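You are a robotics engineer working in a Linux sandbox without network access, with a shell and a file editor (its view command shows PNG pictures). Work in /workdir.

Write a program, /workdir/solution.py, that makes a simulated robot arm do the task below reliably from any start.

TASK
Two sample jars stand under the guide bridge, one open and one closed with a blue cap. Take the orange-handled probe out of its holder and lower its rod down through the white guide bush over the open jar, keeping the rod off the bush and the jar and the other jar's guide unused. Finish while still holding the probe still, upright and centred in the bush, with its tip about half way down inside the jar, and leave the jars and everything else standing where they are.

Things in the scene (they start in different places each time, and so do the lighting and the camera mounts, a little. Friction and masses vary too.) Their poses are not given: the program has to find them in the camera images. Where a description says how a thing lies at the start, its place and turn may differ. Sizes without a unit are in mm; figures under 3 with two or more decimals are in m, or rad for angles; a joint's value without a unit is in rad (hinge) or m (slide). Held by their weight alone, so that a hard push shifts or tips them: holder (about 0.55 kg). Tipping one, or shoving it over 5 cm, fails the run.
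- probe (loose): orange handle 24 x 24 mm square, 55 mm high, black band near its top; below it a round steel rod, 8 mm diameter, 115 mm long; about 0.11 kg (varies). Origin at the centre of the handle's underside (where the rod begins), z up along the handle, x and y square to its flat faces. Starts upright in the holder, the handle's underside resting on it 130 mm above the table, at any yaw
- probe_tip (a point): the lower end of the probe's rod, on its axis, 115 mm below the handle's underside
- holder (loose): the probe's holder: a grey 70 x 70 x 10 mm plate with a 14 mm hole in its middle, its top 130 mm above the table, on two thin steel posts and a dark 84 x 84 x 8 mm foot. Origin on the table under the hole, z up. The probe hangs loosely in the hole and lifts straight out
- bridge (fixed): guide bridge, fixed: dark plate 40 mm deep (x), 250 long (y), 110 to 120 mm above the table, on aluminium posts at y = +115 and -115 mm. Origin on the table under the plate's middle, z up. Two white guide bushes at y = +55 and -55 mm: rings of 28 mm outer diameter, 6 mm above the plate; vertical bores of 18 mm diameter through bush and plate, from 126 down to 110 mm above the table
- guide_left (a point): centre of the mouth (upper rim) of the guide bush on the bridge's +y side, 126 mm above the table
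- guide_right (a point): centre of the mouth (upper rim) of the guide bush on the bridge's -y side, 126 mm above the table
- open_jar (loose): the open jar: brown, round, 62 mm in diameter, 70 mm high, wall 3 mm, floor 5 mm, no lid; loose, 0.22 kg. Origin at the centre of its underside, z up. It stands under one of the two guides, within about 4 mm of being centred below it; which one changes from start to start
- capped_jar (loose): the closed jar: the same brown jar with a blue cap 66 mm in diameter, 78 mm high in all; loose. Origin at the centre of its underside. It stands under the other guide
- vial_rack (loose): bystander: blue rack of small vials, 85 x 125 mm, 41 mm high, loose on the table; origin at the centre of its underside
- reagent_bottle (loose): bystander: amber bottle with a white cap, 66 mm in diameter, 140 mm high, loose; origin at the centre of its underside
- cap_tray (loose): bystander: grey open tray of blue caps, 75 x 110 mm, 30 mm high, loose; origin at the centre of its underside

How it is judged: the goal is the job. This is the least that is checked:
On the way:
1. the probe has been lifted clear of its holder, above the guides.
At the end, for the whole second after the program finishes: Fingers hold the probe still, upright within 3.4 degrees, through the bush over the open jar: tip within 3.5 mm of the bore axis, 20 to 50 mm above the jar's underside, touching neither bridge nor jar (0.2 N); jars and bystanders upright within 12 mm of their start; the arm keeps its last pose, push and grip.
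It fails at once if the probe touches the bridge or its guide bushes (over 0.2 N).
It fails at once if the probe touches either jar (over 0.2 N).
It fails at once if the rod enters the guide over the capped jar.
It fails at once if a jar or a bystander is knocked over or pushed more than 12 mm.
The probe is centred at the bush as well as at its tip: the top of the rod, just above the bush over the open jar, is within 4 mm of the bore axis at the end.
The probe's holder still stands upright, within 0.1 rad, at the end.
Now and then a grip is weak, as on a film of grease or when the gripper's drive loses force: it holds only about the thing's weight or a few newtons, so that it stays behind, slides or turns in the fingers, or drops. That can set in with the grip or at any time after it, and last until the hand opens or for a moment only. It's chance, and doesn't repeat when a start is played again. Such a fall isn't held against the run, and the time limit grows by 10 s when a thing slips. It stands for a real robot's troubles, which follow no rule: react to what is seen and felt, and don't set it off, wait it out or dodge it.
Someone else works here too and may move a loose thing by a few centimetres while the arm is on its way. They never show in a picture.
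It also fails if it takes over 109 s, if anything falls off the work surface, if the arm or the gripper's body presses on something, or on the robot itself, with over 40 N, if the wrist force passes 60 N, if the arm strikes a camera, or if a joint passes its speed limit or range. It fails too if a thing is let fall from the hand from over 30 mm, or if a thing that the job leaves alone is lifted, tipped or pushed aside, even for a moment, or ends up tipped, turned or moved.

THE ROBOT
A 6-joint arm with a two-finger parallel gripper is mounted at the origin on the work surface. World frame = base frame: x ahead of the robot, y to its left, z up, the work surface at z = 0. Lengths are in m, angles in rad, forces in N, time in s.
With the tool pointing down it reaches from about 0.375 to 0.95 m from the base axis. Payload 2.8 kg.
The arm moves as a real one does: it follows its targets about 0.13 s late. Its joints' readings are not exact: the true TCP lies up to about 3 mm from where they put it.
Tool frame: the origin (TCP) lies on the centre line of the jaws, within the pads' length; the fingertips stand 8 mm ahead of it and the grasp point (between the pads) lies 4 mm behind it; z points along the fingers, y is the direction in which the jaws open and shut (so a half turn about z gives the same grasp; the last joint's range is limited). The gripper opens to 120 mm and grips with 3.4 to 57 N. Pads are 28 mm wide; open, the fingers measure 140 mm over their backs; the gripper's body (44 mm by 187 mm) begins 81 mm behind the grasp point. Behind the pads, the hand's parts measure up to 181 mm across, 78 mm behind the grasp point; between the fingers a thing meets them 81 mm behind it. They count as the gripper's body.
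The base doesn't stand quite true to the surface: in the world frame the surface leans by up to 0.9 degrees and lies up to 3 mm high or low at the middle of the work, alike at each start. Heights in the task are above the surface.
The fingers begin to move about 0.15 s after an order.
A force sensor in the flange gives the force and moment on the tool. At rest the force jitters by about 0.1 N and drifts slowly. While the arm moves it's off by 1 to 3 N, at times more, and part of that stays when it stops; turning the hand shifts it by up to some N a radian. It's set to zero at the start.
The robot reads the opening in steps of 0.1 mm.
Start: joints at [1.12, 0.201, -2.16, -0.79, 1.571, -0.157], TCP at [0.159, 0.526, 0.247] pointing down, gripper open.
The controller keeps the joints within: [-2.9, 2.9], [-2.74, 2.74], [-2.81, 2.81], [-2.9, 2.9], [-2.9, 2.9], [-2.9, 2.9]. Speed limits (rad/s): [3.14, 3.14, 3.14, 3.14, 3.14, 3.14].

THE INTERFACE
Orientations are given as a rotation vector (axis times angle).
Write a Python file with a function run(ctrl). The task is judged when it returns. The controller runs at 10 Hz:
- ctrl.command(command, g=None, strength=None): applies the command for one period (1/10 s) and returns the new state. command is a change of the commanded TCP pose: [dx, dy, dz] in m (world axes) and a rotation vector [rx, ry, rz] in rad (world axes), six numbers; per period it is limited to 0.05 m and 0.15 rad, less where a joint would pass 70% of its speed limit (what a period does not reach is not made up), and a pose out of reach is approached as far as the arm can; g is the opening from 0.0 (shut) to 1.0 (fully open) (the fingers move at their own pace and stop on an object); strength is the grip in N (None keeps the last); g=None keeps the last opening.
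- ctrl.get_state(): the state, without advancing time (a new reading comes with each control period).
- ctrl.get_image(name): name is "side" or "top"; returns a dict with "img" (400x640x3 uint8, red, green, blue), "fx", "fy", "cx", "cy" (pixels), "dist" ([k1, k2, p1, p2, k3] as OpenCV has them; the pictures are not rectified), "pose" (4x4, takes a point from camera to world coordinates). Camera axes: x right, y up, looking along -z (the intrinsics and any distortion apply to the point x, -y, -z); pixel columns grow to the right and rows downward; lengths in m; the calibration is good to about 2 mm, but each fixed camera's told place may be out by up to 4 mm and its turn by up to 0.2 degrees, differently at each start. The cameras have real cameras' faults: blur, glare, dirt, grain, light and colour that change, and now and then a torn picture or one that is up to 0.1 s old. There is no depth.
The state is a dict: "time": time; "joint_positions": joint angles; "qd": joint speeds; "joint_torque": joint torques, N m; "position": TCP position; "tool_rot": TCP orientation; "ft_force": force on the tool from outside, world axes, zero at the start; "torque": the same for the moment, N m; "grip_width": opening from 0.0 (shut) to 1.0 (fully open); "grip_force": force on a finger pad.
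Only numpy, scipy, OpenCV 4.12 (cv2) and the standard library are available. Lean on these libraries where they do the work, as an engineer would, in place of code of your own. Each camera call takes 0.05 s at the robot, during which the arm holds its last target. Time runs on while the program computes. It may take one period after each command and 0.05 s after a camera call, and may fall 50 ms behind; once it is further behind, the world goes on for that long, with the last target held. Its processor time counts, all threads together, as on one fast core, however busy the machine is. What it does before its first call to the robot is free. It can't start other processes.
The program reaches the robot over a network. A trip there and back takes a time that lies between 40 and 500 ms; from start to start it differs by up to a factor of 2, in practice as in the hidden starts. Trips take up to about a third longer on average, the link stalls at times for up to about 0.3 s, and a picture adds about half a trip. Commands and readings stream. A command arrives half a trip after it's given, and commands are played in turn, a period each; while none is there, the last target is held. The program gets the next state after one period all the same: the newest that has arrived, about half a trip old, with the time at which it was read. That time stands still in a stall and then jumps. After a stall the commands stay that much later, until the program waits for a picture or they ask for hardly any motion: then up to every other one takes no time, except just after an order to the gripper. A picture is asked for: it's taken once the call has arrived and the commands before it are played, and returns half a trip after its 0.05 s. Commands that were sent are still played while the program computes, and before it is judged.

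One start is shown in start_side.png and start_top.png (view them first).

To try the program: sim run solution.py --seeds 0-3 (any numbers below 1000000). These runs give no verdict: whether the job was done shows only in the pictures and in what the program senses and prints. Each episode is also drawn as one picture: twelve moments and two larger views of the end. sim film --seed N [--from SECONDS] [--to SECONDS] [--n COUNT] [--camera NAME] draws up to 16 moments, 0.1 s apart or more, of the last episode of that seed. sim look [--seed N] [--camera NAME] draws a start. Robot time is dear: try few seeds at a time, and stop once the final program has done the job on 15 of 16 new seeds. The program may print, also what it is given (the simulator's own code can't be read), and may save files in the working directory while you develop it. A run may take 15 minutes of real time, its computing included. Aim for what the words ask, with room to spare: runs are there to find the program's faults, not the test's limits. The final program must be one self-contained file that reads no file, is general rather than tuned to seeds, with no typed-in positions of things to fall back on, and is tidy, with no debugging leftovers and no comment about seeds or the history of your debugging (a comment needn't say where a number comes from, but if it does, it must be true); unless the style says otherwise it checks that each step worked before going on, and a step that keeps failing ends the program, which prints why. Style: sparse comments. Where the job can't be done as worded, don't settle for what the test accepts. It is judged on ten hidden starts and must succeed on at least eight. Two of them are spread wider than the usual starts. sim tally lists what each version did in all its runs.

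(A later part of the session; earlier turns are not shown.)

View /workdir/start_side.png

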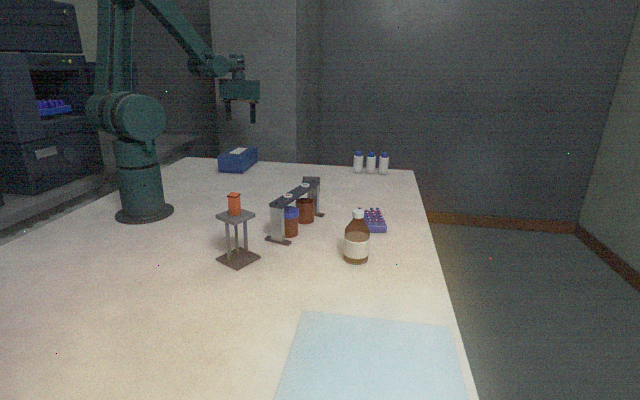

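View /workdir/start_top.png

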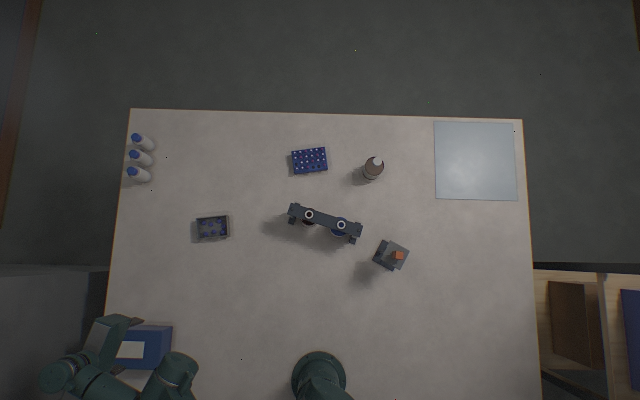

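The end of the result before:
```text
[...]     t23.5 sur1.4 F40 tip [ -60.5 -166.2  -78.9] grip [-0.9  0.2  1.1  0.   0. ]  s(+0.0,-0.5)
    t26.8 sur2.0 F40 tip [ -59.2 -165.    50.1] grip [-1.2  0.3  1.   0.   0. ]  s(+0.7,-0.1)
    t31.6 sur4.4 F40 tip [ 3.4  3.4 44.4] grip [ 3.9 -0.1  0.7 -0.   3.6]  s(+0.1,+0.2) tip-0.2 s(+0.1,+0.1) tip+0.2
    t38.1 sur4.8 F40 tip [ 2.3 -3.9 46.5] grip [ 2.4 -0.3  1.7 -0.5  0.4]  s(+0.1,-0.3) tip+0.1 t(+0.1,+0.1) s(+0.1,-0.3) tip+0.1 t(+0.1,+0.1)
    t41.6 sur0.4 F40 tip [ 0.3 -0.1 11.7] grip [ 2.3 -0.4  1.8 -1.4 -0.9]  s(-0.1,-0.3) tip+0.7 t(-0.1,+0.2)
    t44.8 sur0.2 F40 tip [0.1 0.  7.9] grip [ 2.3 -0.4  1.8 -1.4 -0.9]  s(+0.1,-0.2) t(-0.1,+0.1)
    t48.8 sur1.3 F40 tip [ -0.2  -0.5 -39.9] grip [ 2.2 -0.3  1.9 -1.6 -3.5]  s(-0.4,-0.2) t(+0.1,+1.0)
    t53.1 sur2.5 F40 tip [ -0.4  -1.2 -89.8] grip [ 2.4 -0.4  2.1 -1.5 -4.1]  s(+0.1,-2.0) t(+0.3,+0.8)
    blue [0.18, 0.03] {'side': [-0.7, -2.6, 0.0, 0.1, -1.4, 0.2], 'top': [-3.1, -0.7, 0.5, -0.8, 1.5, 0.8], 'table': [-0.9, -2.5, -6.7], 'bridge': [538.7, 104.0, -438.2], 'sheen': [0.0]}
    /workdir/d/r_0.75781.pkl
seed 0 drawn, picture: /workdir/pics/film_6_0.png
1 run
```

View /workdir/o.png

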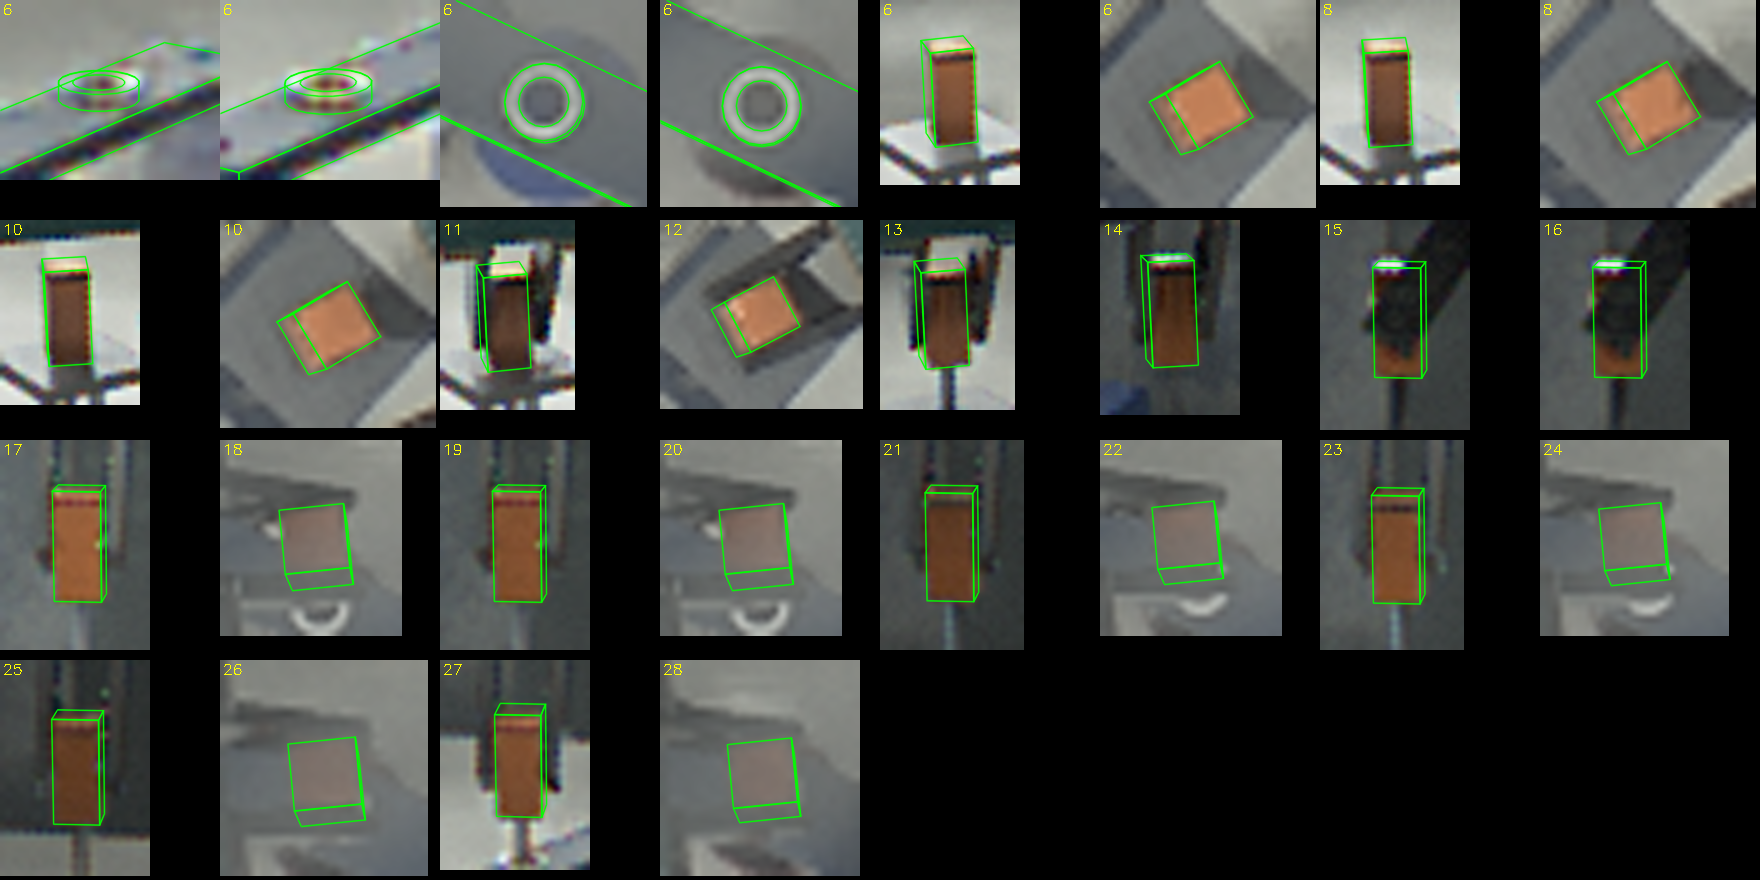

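View /workdir/pics/film_6_0.png

```bash
cd /workdir; sim run dev.py --seeds 1-6
```

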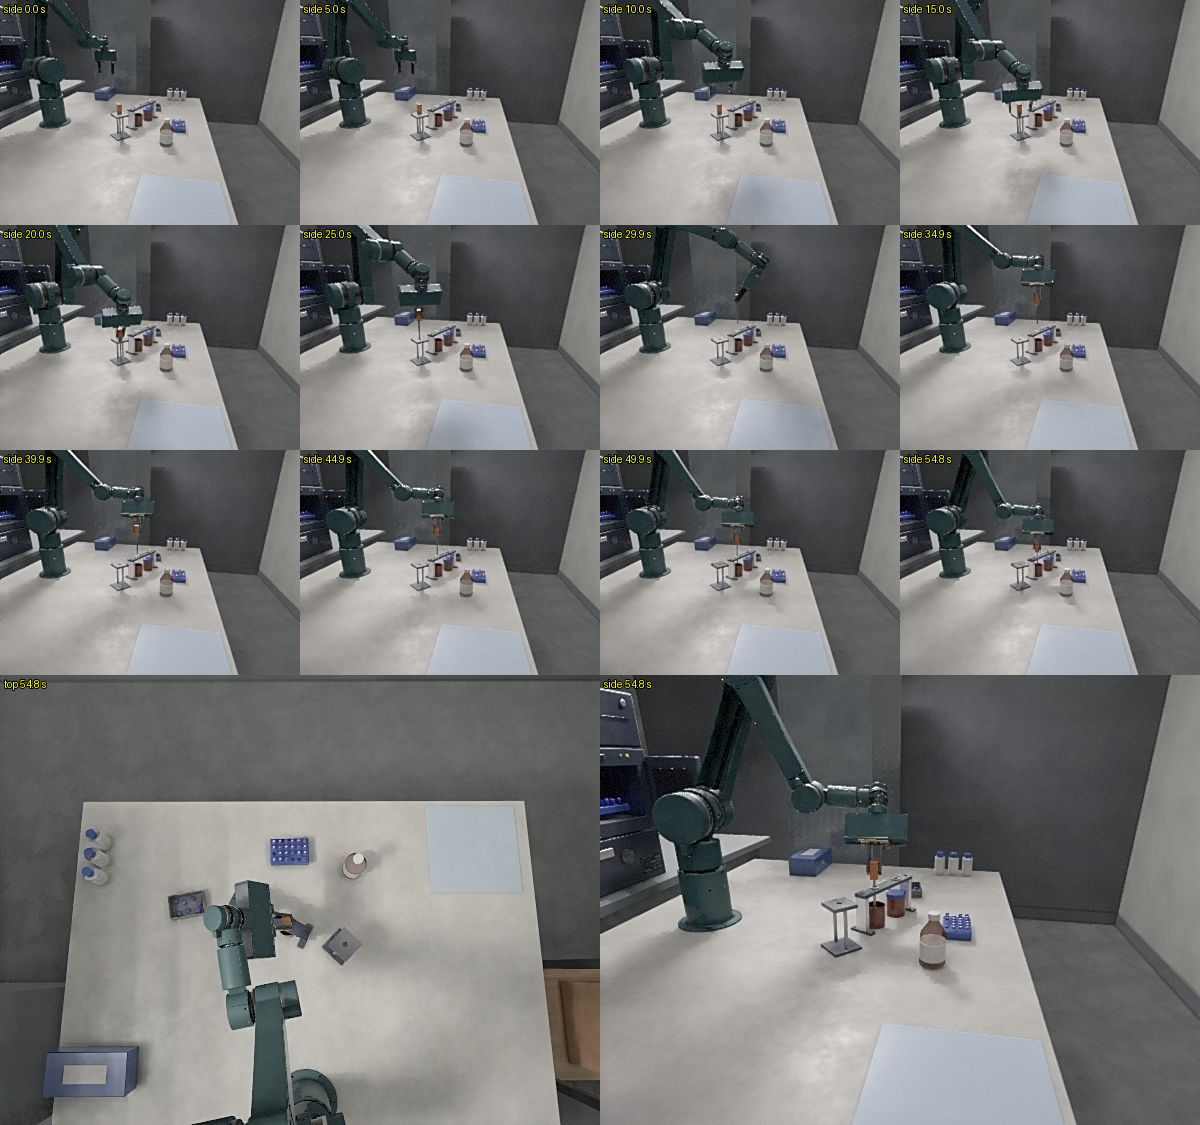

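```text
seed 1: ran (52.04 s, 1.62 s of it while the program computed)
  peaks (forces smoothed over 0.04 s; joint_speed as a share of its limit): {'wrist_N': 3.84, 'joint_speed': 0.32}
  printed:
    t4.6 seat [ 535.7 -357.3  157.3] head -45.2
    t11.8 seat [ 535.9 -358.4  157.1] head -44.6
    t15.8 seat [ 535.4 -358.5  158.2] head -44.6
    t18.6 sur16.3 F40 tip [ -94.8 -598.6 -121.1] grip [  5.6   0.4 -11.1   0.    0. ]  s(+0.9,-0.1) t(+0.3,+2.7)
    t21.3 sur6.6 F40 tip [-104.3 -596.5  -83.5] grip [  6.4   0.3 -17.1   0.    0. ]  s(-0.0,+0.8)
    t24.5 sur24.0 F40 tip [-103.8 -588.6   71.9] grip [11.7  0.   4.8  0.   0. ]  s(-0.6,-1.3)
    t30.3 sur10.5 F40 tip [-6.5 -6.7 45.8] grip [  1.8   0.5   1.3  -0.  -13.4]  s(-0.2,-0.3) tip+0.0 s(-0.3,-0.2) tip-0.0
    t36.5 sur4.5 F40 tip [-1.4  4.  45.8] grip [ 3.8  0.1  2.2  5.4 -8.1]  s(+0.4,-0.2) tip-0.9 t(-0.1,-0.4) s(+0.3,-0.2) tip-1.0 t(-0.1,-0.3)
    t39.6 sur1.4 F40 tip [ 0.3 -0.6 11.8] grip [ 3.7  0.2  2.1  3.3 -7. ]  s(+0.2,+0.1) tip+0.3 t(+0.8,-0.1)
    t42.5 sur0.6 F40 tip [ 0.2 -0.4  8.6] grip [ 3.7  0.2  2.2  3.4 -6.7]  s(+0.1,-0.5) t(+0.2,-0.3)
    t46.5 sur0.3 F40 tip [  0.1  -0.5 -39.4] grip [ 4.1  0.2  2.1  2.3 -4.3]  s(-0.1,-0.2) t(+0.0,+0.2)
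    t50.5 sur1.6 F40 tip [ -0.1  -1.  -88.9] grip [ 4.7  0.2  2.   1.4 -1.4]  s(-0.7,-0.9) t(-0.1,+0.2)
    blue [0.11, 0.52] {'side': [-2.3, 2.0, 2.0, -0.6, 1.0, 0.2], 'top': [0.1, -3.2, 0.7, -1.2, -1.4, -2.3], 'table': [-3.4, -3.6, -7.8], 'bridge': [645.1, 178.7, 119.7], 'sheen': [0.0]}
    /workdir/d/r_0.75742.pkl
seed 2: stopped at 17.64 s: the program stopped with an error, or used up its computing time (17.64 s, 0.75 s of it while the program computed)
  peaks (forces smoothed over 0.04 s; joint_speed as a share of its limit): {'wrist_N': 2.9, 'joint_speed': 0.26}
  printed:
    Traceback (most recent call last):
      File "/workdir/dev.py", line 613, in run
        _run(_C(ctrl))
        ~~~~^^^^^^^^^^
      File "/workdir/dev.py", line 571, in run
        job.pick()
        ~~~~~~~~^^
      File "/workdir/dev.py", line 545, in pick
        self.look()
        ~~~~~~~~~^^
      File "/workdir/dev.py", line 591, in _look
        sc=s.scene; old=list(map(id,sc.sightings)); r=_lk(s,*a,**k); txt=''
                                                      ~~~^^^^^^^^^^
      File "/workdir/dev.py", line 502, in look
        pixel = measure_held(camera, img, self.backdrop[name], probe, tool, 14 if name == "side" else 4)
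      File "/workdir/dev.py", line 274, in measure_held
        shift = spot_handle(camera, img, probe, reach)
      File "/workdir/dev.py", line 249, in spot_handle
        raise Setback("the probe's handle is not where it should be")
    program.Setback: the probe's handle is not where it should be
    t4.1 seat [ 466.7 -240.3  158.4] head -98.9
    t11.2 seat [ 466.6 -240.5  158.5] head -97.6
    t14.8 seat [ 466.6 -240.3  158.1] head -98.9
    blue [0.1, 0.34] {'side': [0.7, -0.5, 1.1, 0.5, -0.2, -0.6], 'top': [-0.8, 0.5, -1.0, 0.3, 0.5, 0.4], 'table': [-0.1, -1.3, -1.6], 'bridge': [626.9, 77.5, -16.0], 'sheen': [0.0]}
    /workdir/d/r_0.75327.pkl
seed 3: ran (48.02 s, 1.54 s of it while the program computed)
  peaks (forces smoothed over 0.04 s; joint_speed as a share of its limit): {'wrist_N': 15.81, 'joint_speed': 0.35}
  printed:
    t4.0 seat [ 577.6 -295.9  158.7] head -50.2
    t11.1 seat [ 577.4 -295.8  158.8] head -50.3
    t14.8 seat [ 578.6 -296.2  157.7] head -50.3
    t17.4 sur3.6 F40 tip [  13.2 -365.  -105.4] grip [-0.3  0.1  3.2  0.   0. ]  s(-0.2,+0.0) t(-0.1,-0.5)
    t20.1 sur1.7 F40 tip [  14.  -367.   -79.8] grip [-0.9  0.   2.2  0.   0. ]  s(-0.5,+0.5)
    t23.1 sur1.4 F40 tip [  14.6 -366.9   50.6] grip [-1.8  0.1  1.3  0.   0. ]  s(+0.2,+0.2)
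    t27.5 sur2.6 F40 tip [ 0.2  0.6 44. ] grip [ 0.1 -0.2  0.6 -0.  16. ]  s(+0.0,+0.2) tip-0.1 s(+0.2,+0.2) tip+0.1
    t33.2 sur3.8 F40 tip [ 2.4 -2.7 46.2] grip [-1.5 -0.3  1.  -2.1 13.7]  s(-0.2,+0.1) tip+0.3 t(+0.0,-0.1) s(-0.5,-0.1) tip+0.3 t(+0.0,-0.1)
    t36.1 sur0.9 F40 tip [-0.5 -0.1 12.1] grip [-1.4 -0.3  1.1 -2.3 12.7]  s(-0.5,-0.3) tip+0.1 t(-0.1,+0.2)
    t38.8 sur1.1 F40 tip [-0.   0.4  8.2] grip [-1.4 -0.2  1.  -2.8 11.9]  s(-0.7,+0.5) t(-0.0,+0.2)
    t42.6 sur0.7 F40 tip [  0.   -0.2 -39.5] grip [-1.6 -0.2  1.  -2.3 10. ]  s(-0.5,+0.3) t(+0.2,+0.0)
    t46.4 sur1.0 F40 tip [  0.   -0.1 -89.5] grip [-1.8 -0.1  1.  -2.   8. ]  s(-0.8,+0.3) t(+0.1,-0.1)
    blue [0.04, 0.3] {'side': [-1.9, -1.1, 1.5, 1.9, 0.4, 1.1], 'top': [-1.3, 0.5, -0.9, 0.4, 0.2, 0.5], 'table': [-0.8, 0.2, -2.4], 'bridge': [572.0, 16.0, 184.7], 'sheen': [0.0]}
    /workdir/d/r_0.73740.pkl
seed 4: ran (52.45 s, 1.21 s of it while the program computed)
  peaks (forces smoothed over 0.04 s; joint_speed as a share of its limit): {'wrist_N': 2.01, 'joint_speed': 0.29}
  printed:
    t4.7 seat [ 637.3 -246.9  157.6] head -71.5
    t12.0 seat [ 637.  -246.5  157.1] head -71.3
    t16.0 seat [ 637.3 -248.   157.3] head -70.8
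    t19.6 sur1.4 F40 tip [  53.5 -239.1 -111.5] grip [ 0.8 -0.  -0.7  0.   0. ]  s(+0.2,-0.0) t(+0.1,+0.4)
    t22.3 sur1.8 F40 tip [  53.7 -239.5  -79.3] grip [ 0.7 -0.1 -0.1  0.   0. ]  s(-0.6,-0.4)
    t25.2 sur2.4 F40 tip [  55.4 -238.7   51. ] grip [ 3.  -0.   1.5  0.   0. ]  s(+0.4,-0.3)
    t29.9 sur1.7 F40 tip [ 0.7 -1.1 45.6] grip [  1.7   0.    1.2   0.  -12.4]  s(-0.0,-0.1) tip-0.1 s(-0.0,-0.1) tip+0.2
    t36.3 sur1.5 F40 tip [ 1.   0.1 46. ] grip [  0.9  -0.1   1.7   0.4 -12.6]  s(-0.4,-0.5) tip+0.2 t(-0.0,+0.0) s(+0.5,-0.2) tip-0.0 t(+0.0,+0.0)
    t39.5 sur1.8 F40 tip [-0.3 -0.  12. ] grip [  1.   -0.2   1.8   1.8 -11.6]  s(-0.5,-1.3) tip+0.4 t(-0.2,+0.6)
    t42.3 sur1.8 F40 tip [ 0.1 -0.8  8.7] grip [  0.9  -0.3   2.    1.9 -12.1]  s(+0.2,-1.4) t(-0.1,+0.5)
    t46.4 sur1.4 F40 tip [ -0.   -0.4 -39.3] grip [  1.   -0.3   2.1   1.8 -12.2]  s(-0.3,-1.1) t(+0.1,+0.4)
    t50.8 sur1.4 F40 tip [ -0.   -0.9 -90.3] grip [  1.4  -0.1   1.9   1.6 -10.8]  s(-0.2,+0.7) t(+0.3,+0.5)
    blue [0.38, 0.03] {'side': [-0.9, 2.1, -0.2, -0.3, -1.0, -1.0], 'top': [1.0, 0.1, 1.0, -0.1, -0.4, 1.6], 'table': [-1.1, -1.7, -4.7], 'bridge': [596.8, 42.5, -248.9], 'sheen': [0.0]}
    /workdir/d/r_0.77323.pkl
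seed 5: ran (51.39 s, 1.67 s of it while the program computed)
  peaks (forces smoothed over 0.04 s; joint_speed as a share of its limit): {'wrist_N': 5.1, 'joint_speed': 0.33}
  printed:
    t4.7 seat [ 569.3 -290.1  159.1] head -64.1
    t11.9 seat [ 569.5 -290.1  158.8] head -64.7
    t15.8 seat [ 569.5 -290.5  158.6] head -64.9
    t19.2 sur10.2 F6 tip [ -67.4 -477.4 -108.5] grip [-0.6 -0.1  1.3  0.   0. ]  s(+0.8,-0.1) t(+0.4,+6.1)
    t22.0 sur1.8 F40 tip [ -64.8 -473.7  -79. ] grip [ 0.7 -0.   2.6  0.   0. ]  s(+0.3,-0.6)
    t24.8 sur1.6 F40 tip [ -64.7 -473.7   49.1] grip [0.2 0.  1.2 0.  0. ]  s(+0.4,+0.1)
    t30.0 sur0.7 F40 tip [ 0.2  1.1 45. ] grip [ 0.1 -0.   1.2 -0.  -3.5]  s(-0.0,+0.0) tip-0.0 s(-0.0,+0.0) tip+0.0
    t36.3 sur2.0 F40 tip [ 0.  -0.  46.6] grip [ 0.9 -0.1  2.2 -1.3 -1.5]  s(-0.4,-0.3) tip+0.2 t(+0.0,-0.1) s(-0.4,-0.4) tip+0.2 t(-0.0,-0.2)
    t39.3 sur0.5 F40 tip [-0.5 -0.4 11.3] grip [ 0.8 -0.1  2.1 -1.1 -1.8]  s(-0.2,+0.2) tip+0.1 t(+0.1,-0.1)
    t42.0 sur0.4 F40 tip [-0.1 -0.4  8.2] grip [ 0.8 -0.1  2.2 -1.2 -1.7]  s(-0.1,-0.2) t(+0.2,-0.1)
    t45.9 sur0.7 F40 tip [  0.1  -0.5 -39.8] grip [ 0.7 -0.   2.1 -0.9 -2.1]  s(-0.4,+0.3) t(-0.1,-0.3)
    t49.7 sur0.8 F40 tip [ -0.2  -0.7 -89.4] grip [ 0.8 -0.   2.1 -0.8 -2. ]  s(-0.5,-0.3) t(-0.1,-0.0)
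    blue [0.15, 0.44] {'side': [1.3, 0.4, -0.8, -0.7, 0.3, 0.2], 'top': [-0.8, 0.5, 1.3, 0.3, -0.6, -0.8], 'table': [-0.8, -2.0, -3.0], 'bridge': [637.7, 129.7, 50.8], 'sheen': [0.0]}
    /workdir/d/r_0.74157.pkl
seed 6: stopped at 32.96 s: the program stopped with an error, or used up its computing time (32.96 s, 1.52 s of it while the program computed)
  peaks (forces smoothed over 0.04 s; joint_speed as a share of its limit): {'wrist_N': 2.21, 'joint_speed': 0.25}
  printed:
    Traceback (most recent call last):
      File "/workdir/dev.py", line 613, in run
        _run(_C(ctrl))
        ~~~~^^^^^^^^^^
      File "/workdir/dev.py", line 571, in run
        job.pick()
        ~~~~~~~~^^
      File "/workdir/dev.py", line 545, in pick
        self.look()
        ~~~~~~~~~^^
      File "/workdir/dev.py", line 591, in _look
        sc=s.scene; old=list(map(id,sc.sightings)); r=_lk(s,*a,**k); txt=''
                                                      ~~~^^^^^^^^^^
      File "/workdir/dev.py", line 500, in look
        raise Setback("the probe has left the hand")
    program.Setback: the probe has left the hand
    t4.7 seat [ 565.  -334.4  160. ] head -21.3
    t11.8 seat [ 565.1 -334.4  159.8] head -21.0
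    t16.0 seat [ 562.7 -332.8  154.9] head -41.4
    t20.8 seat [ 564.7 -333.8  161. ] head -22.1
    t25.3 seat [ 563.3 -334.   156.4] head -39.8
    t29.9 seat [ 564.9 -334.1  160.5] head -20.1
    blue [0.11, 0.36] {'side': [-0.6, -0.3, 0.3, 0.5, 0.3, 1.5], 'top': [0.6, 0.3, 0.1, 0.3, -0.3, -1.1], 'table': [-0.4, 1.3, -6.2], 'bridge': [459.7, 180.9, 391.2], 'sheen': [0.0]}
    /workdir/d/r_0.75886.pkl
seed 1 drawn, picture: /workdir/pics/film_12_1.png
seed 2 drawn, picture: /workdir/pics/film_12_2.png
seed 3 drawn, picture: /workdir/pics/film_12_3.png
seed 4 drawn, picture: /workdir/pics/film_12_4.png
seed 5 drawn, picture: /workdir/pics/film_12_5.png
seed 6 drawn, picture: /workdir/pics/film_12_6.png
6 run
```

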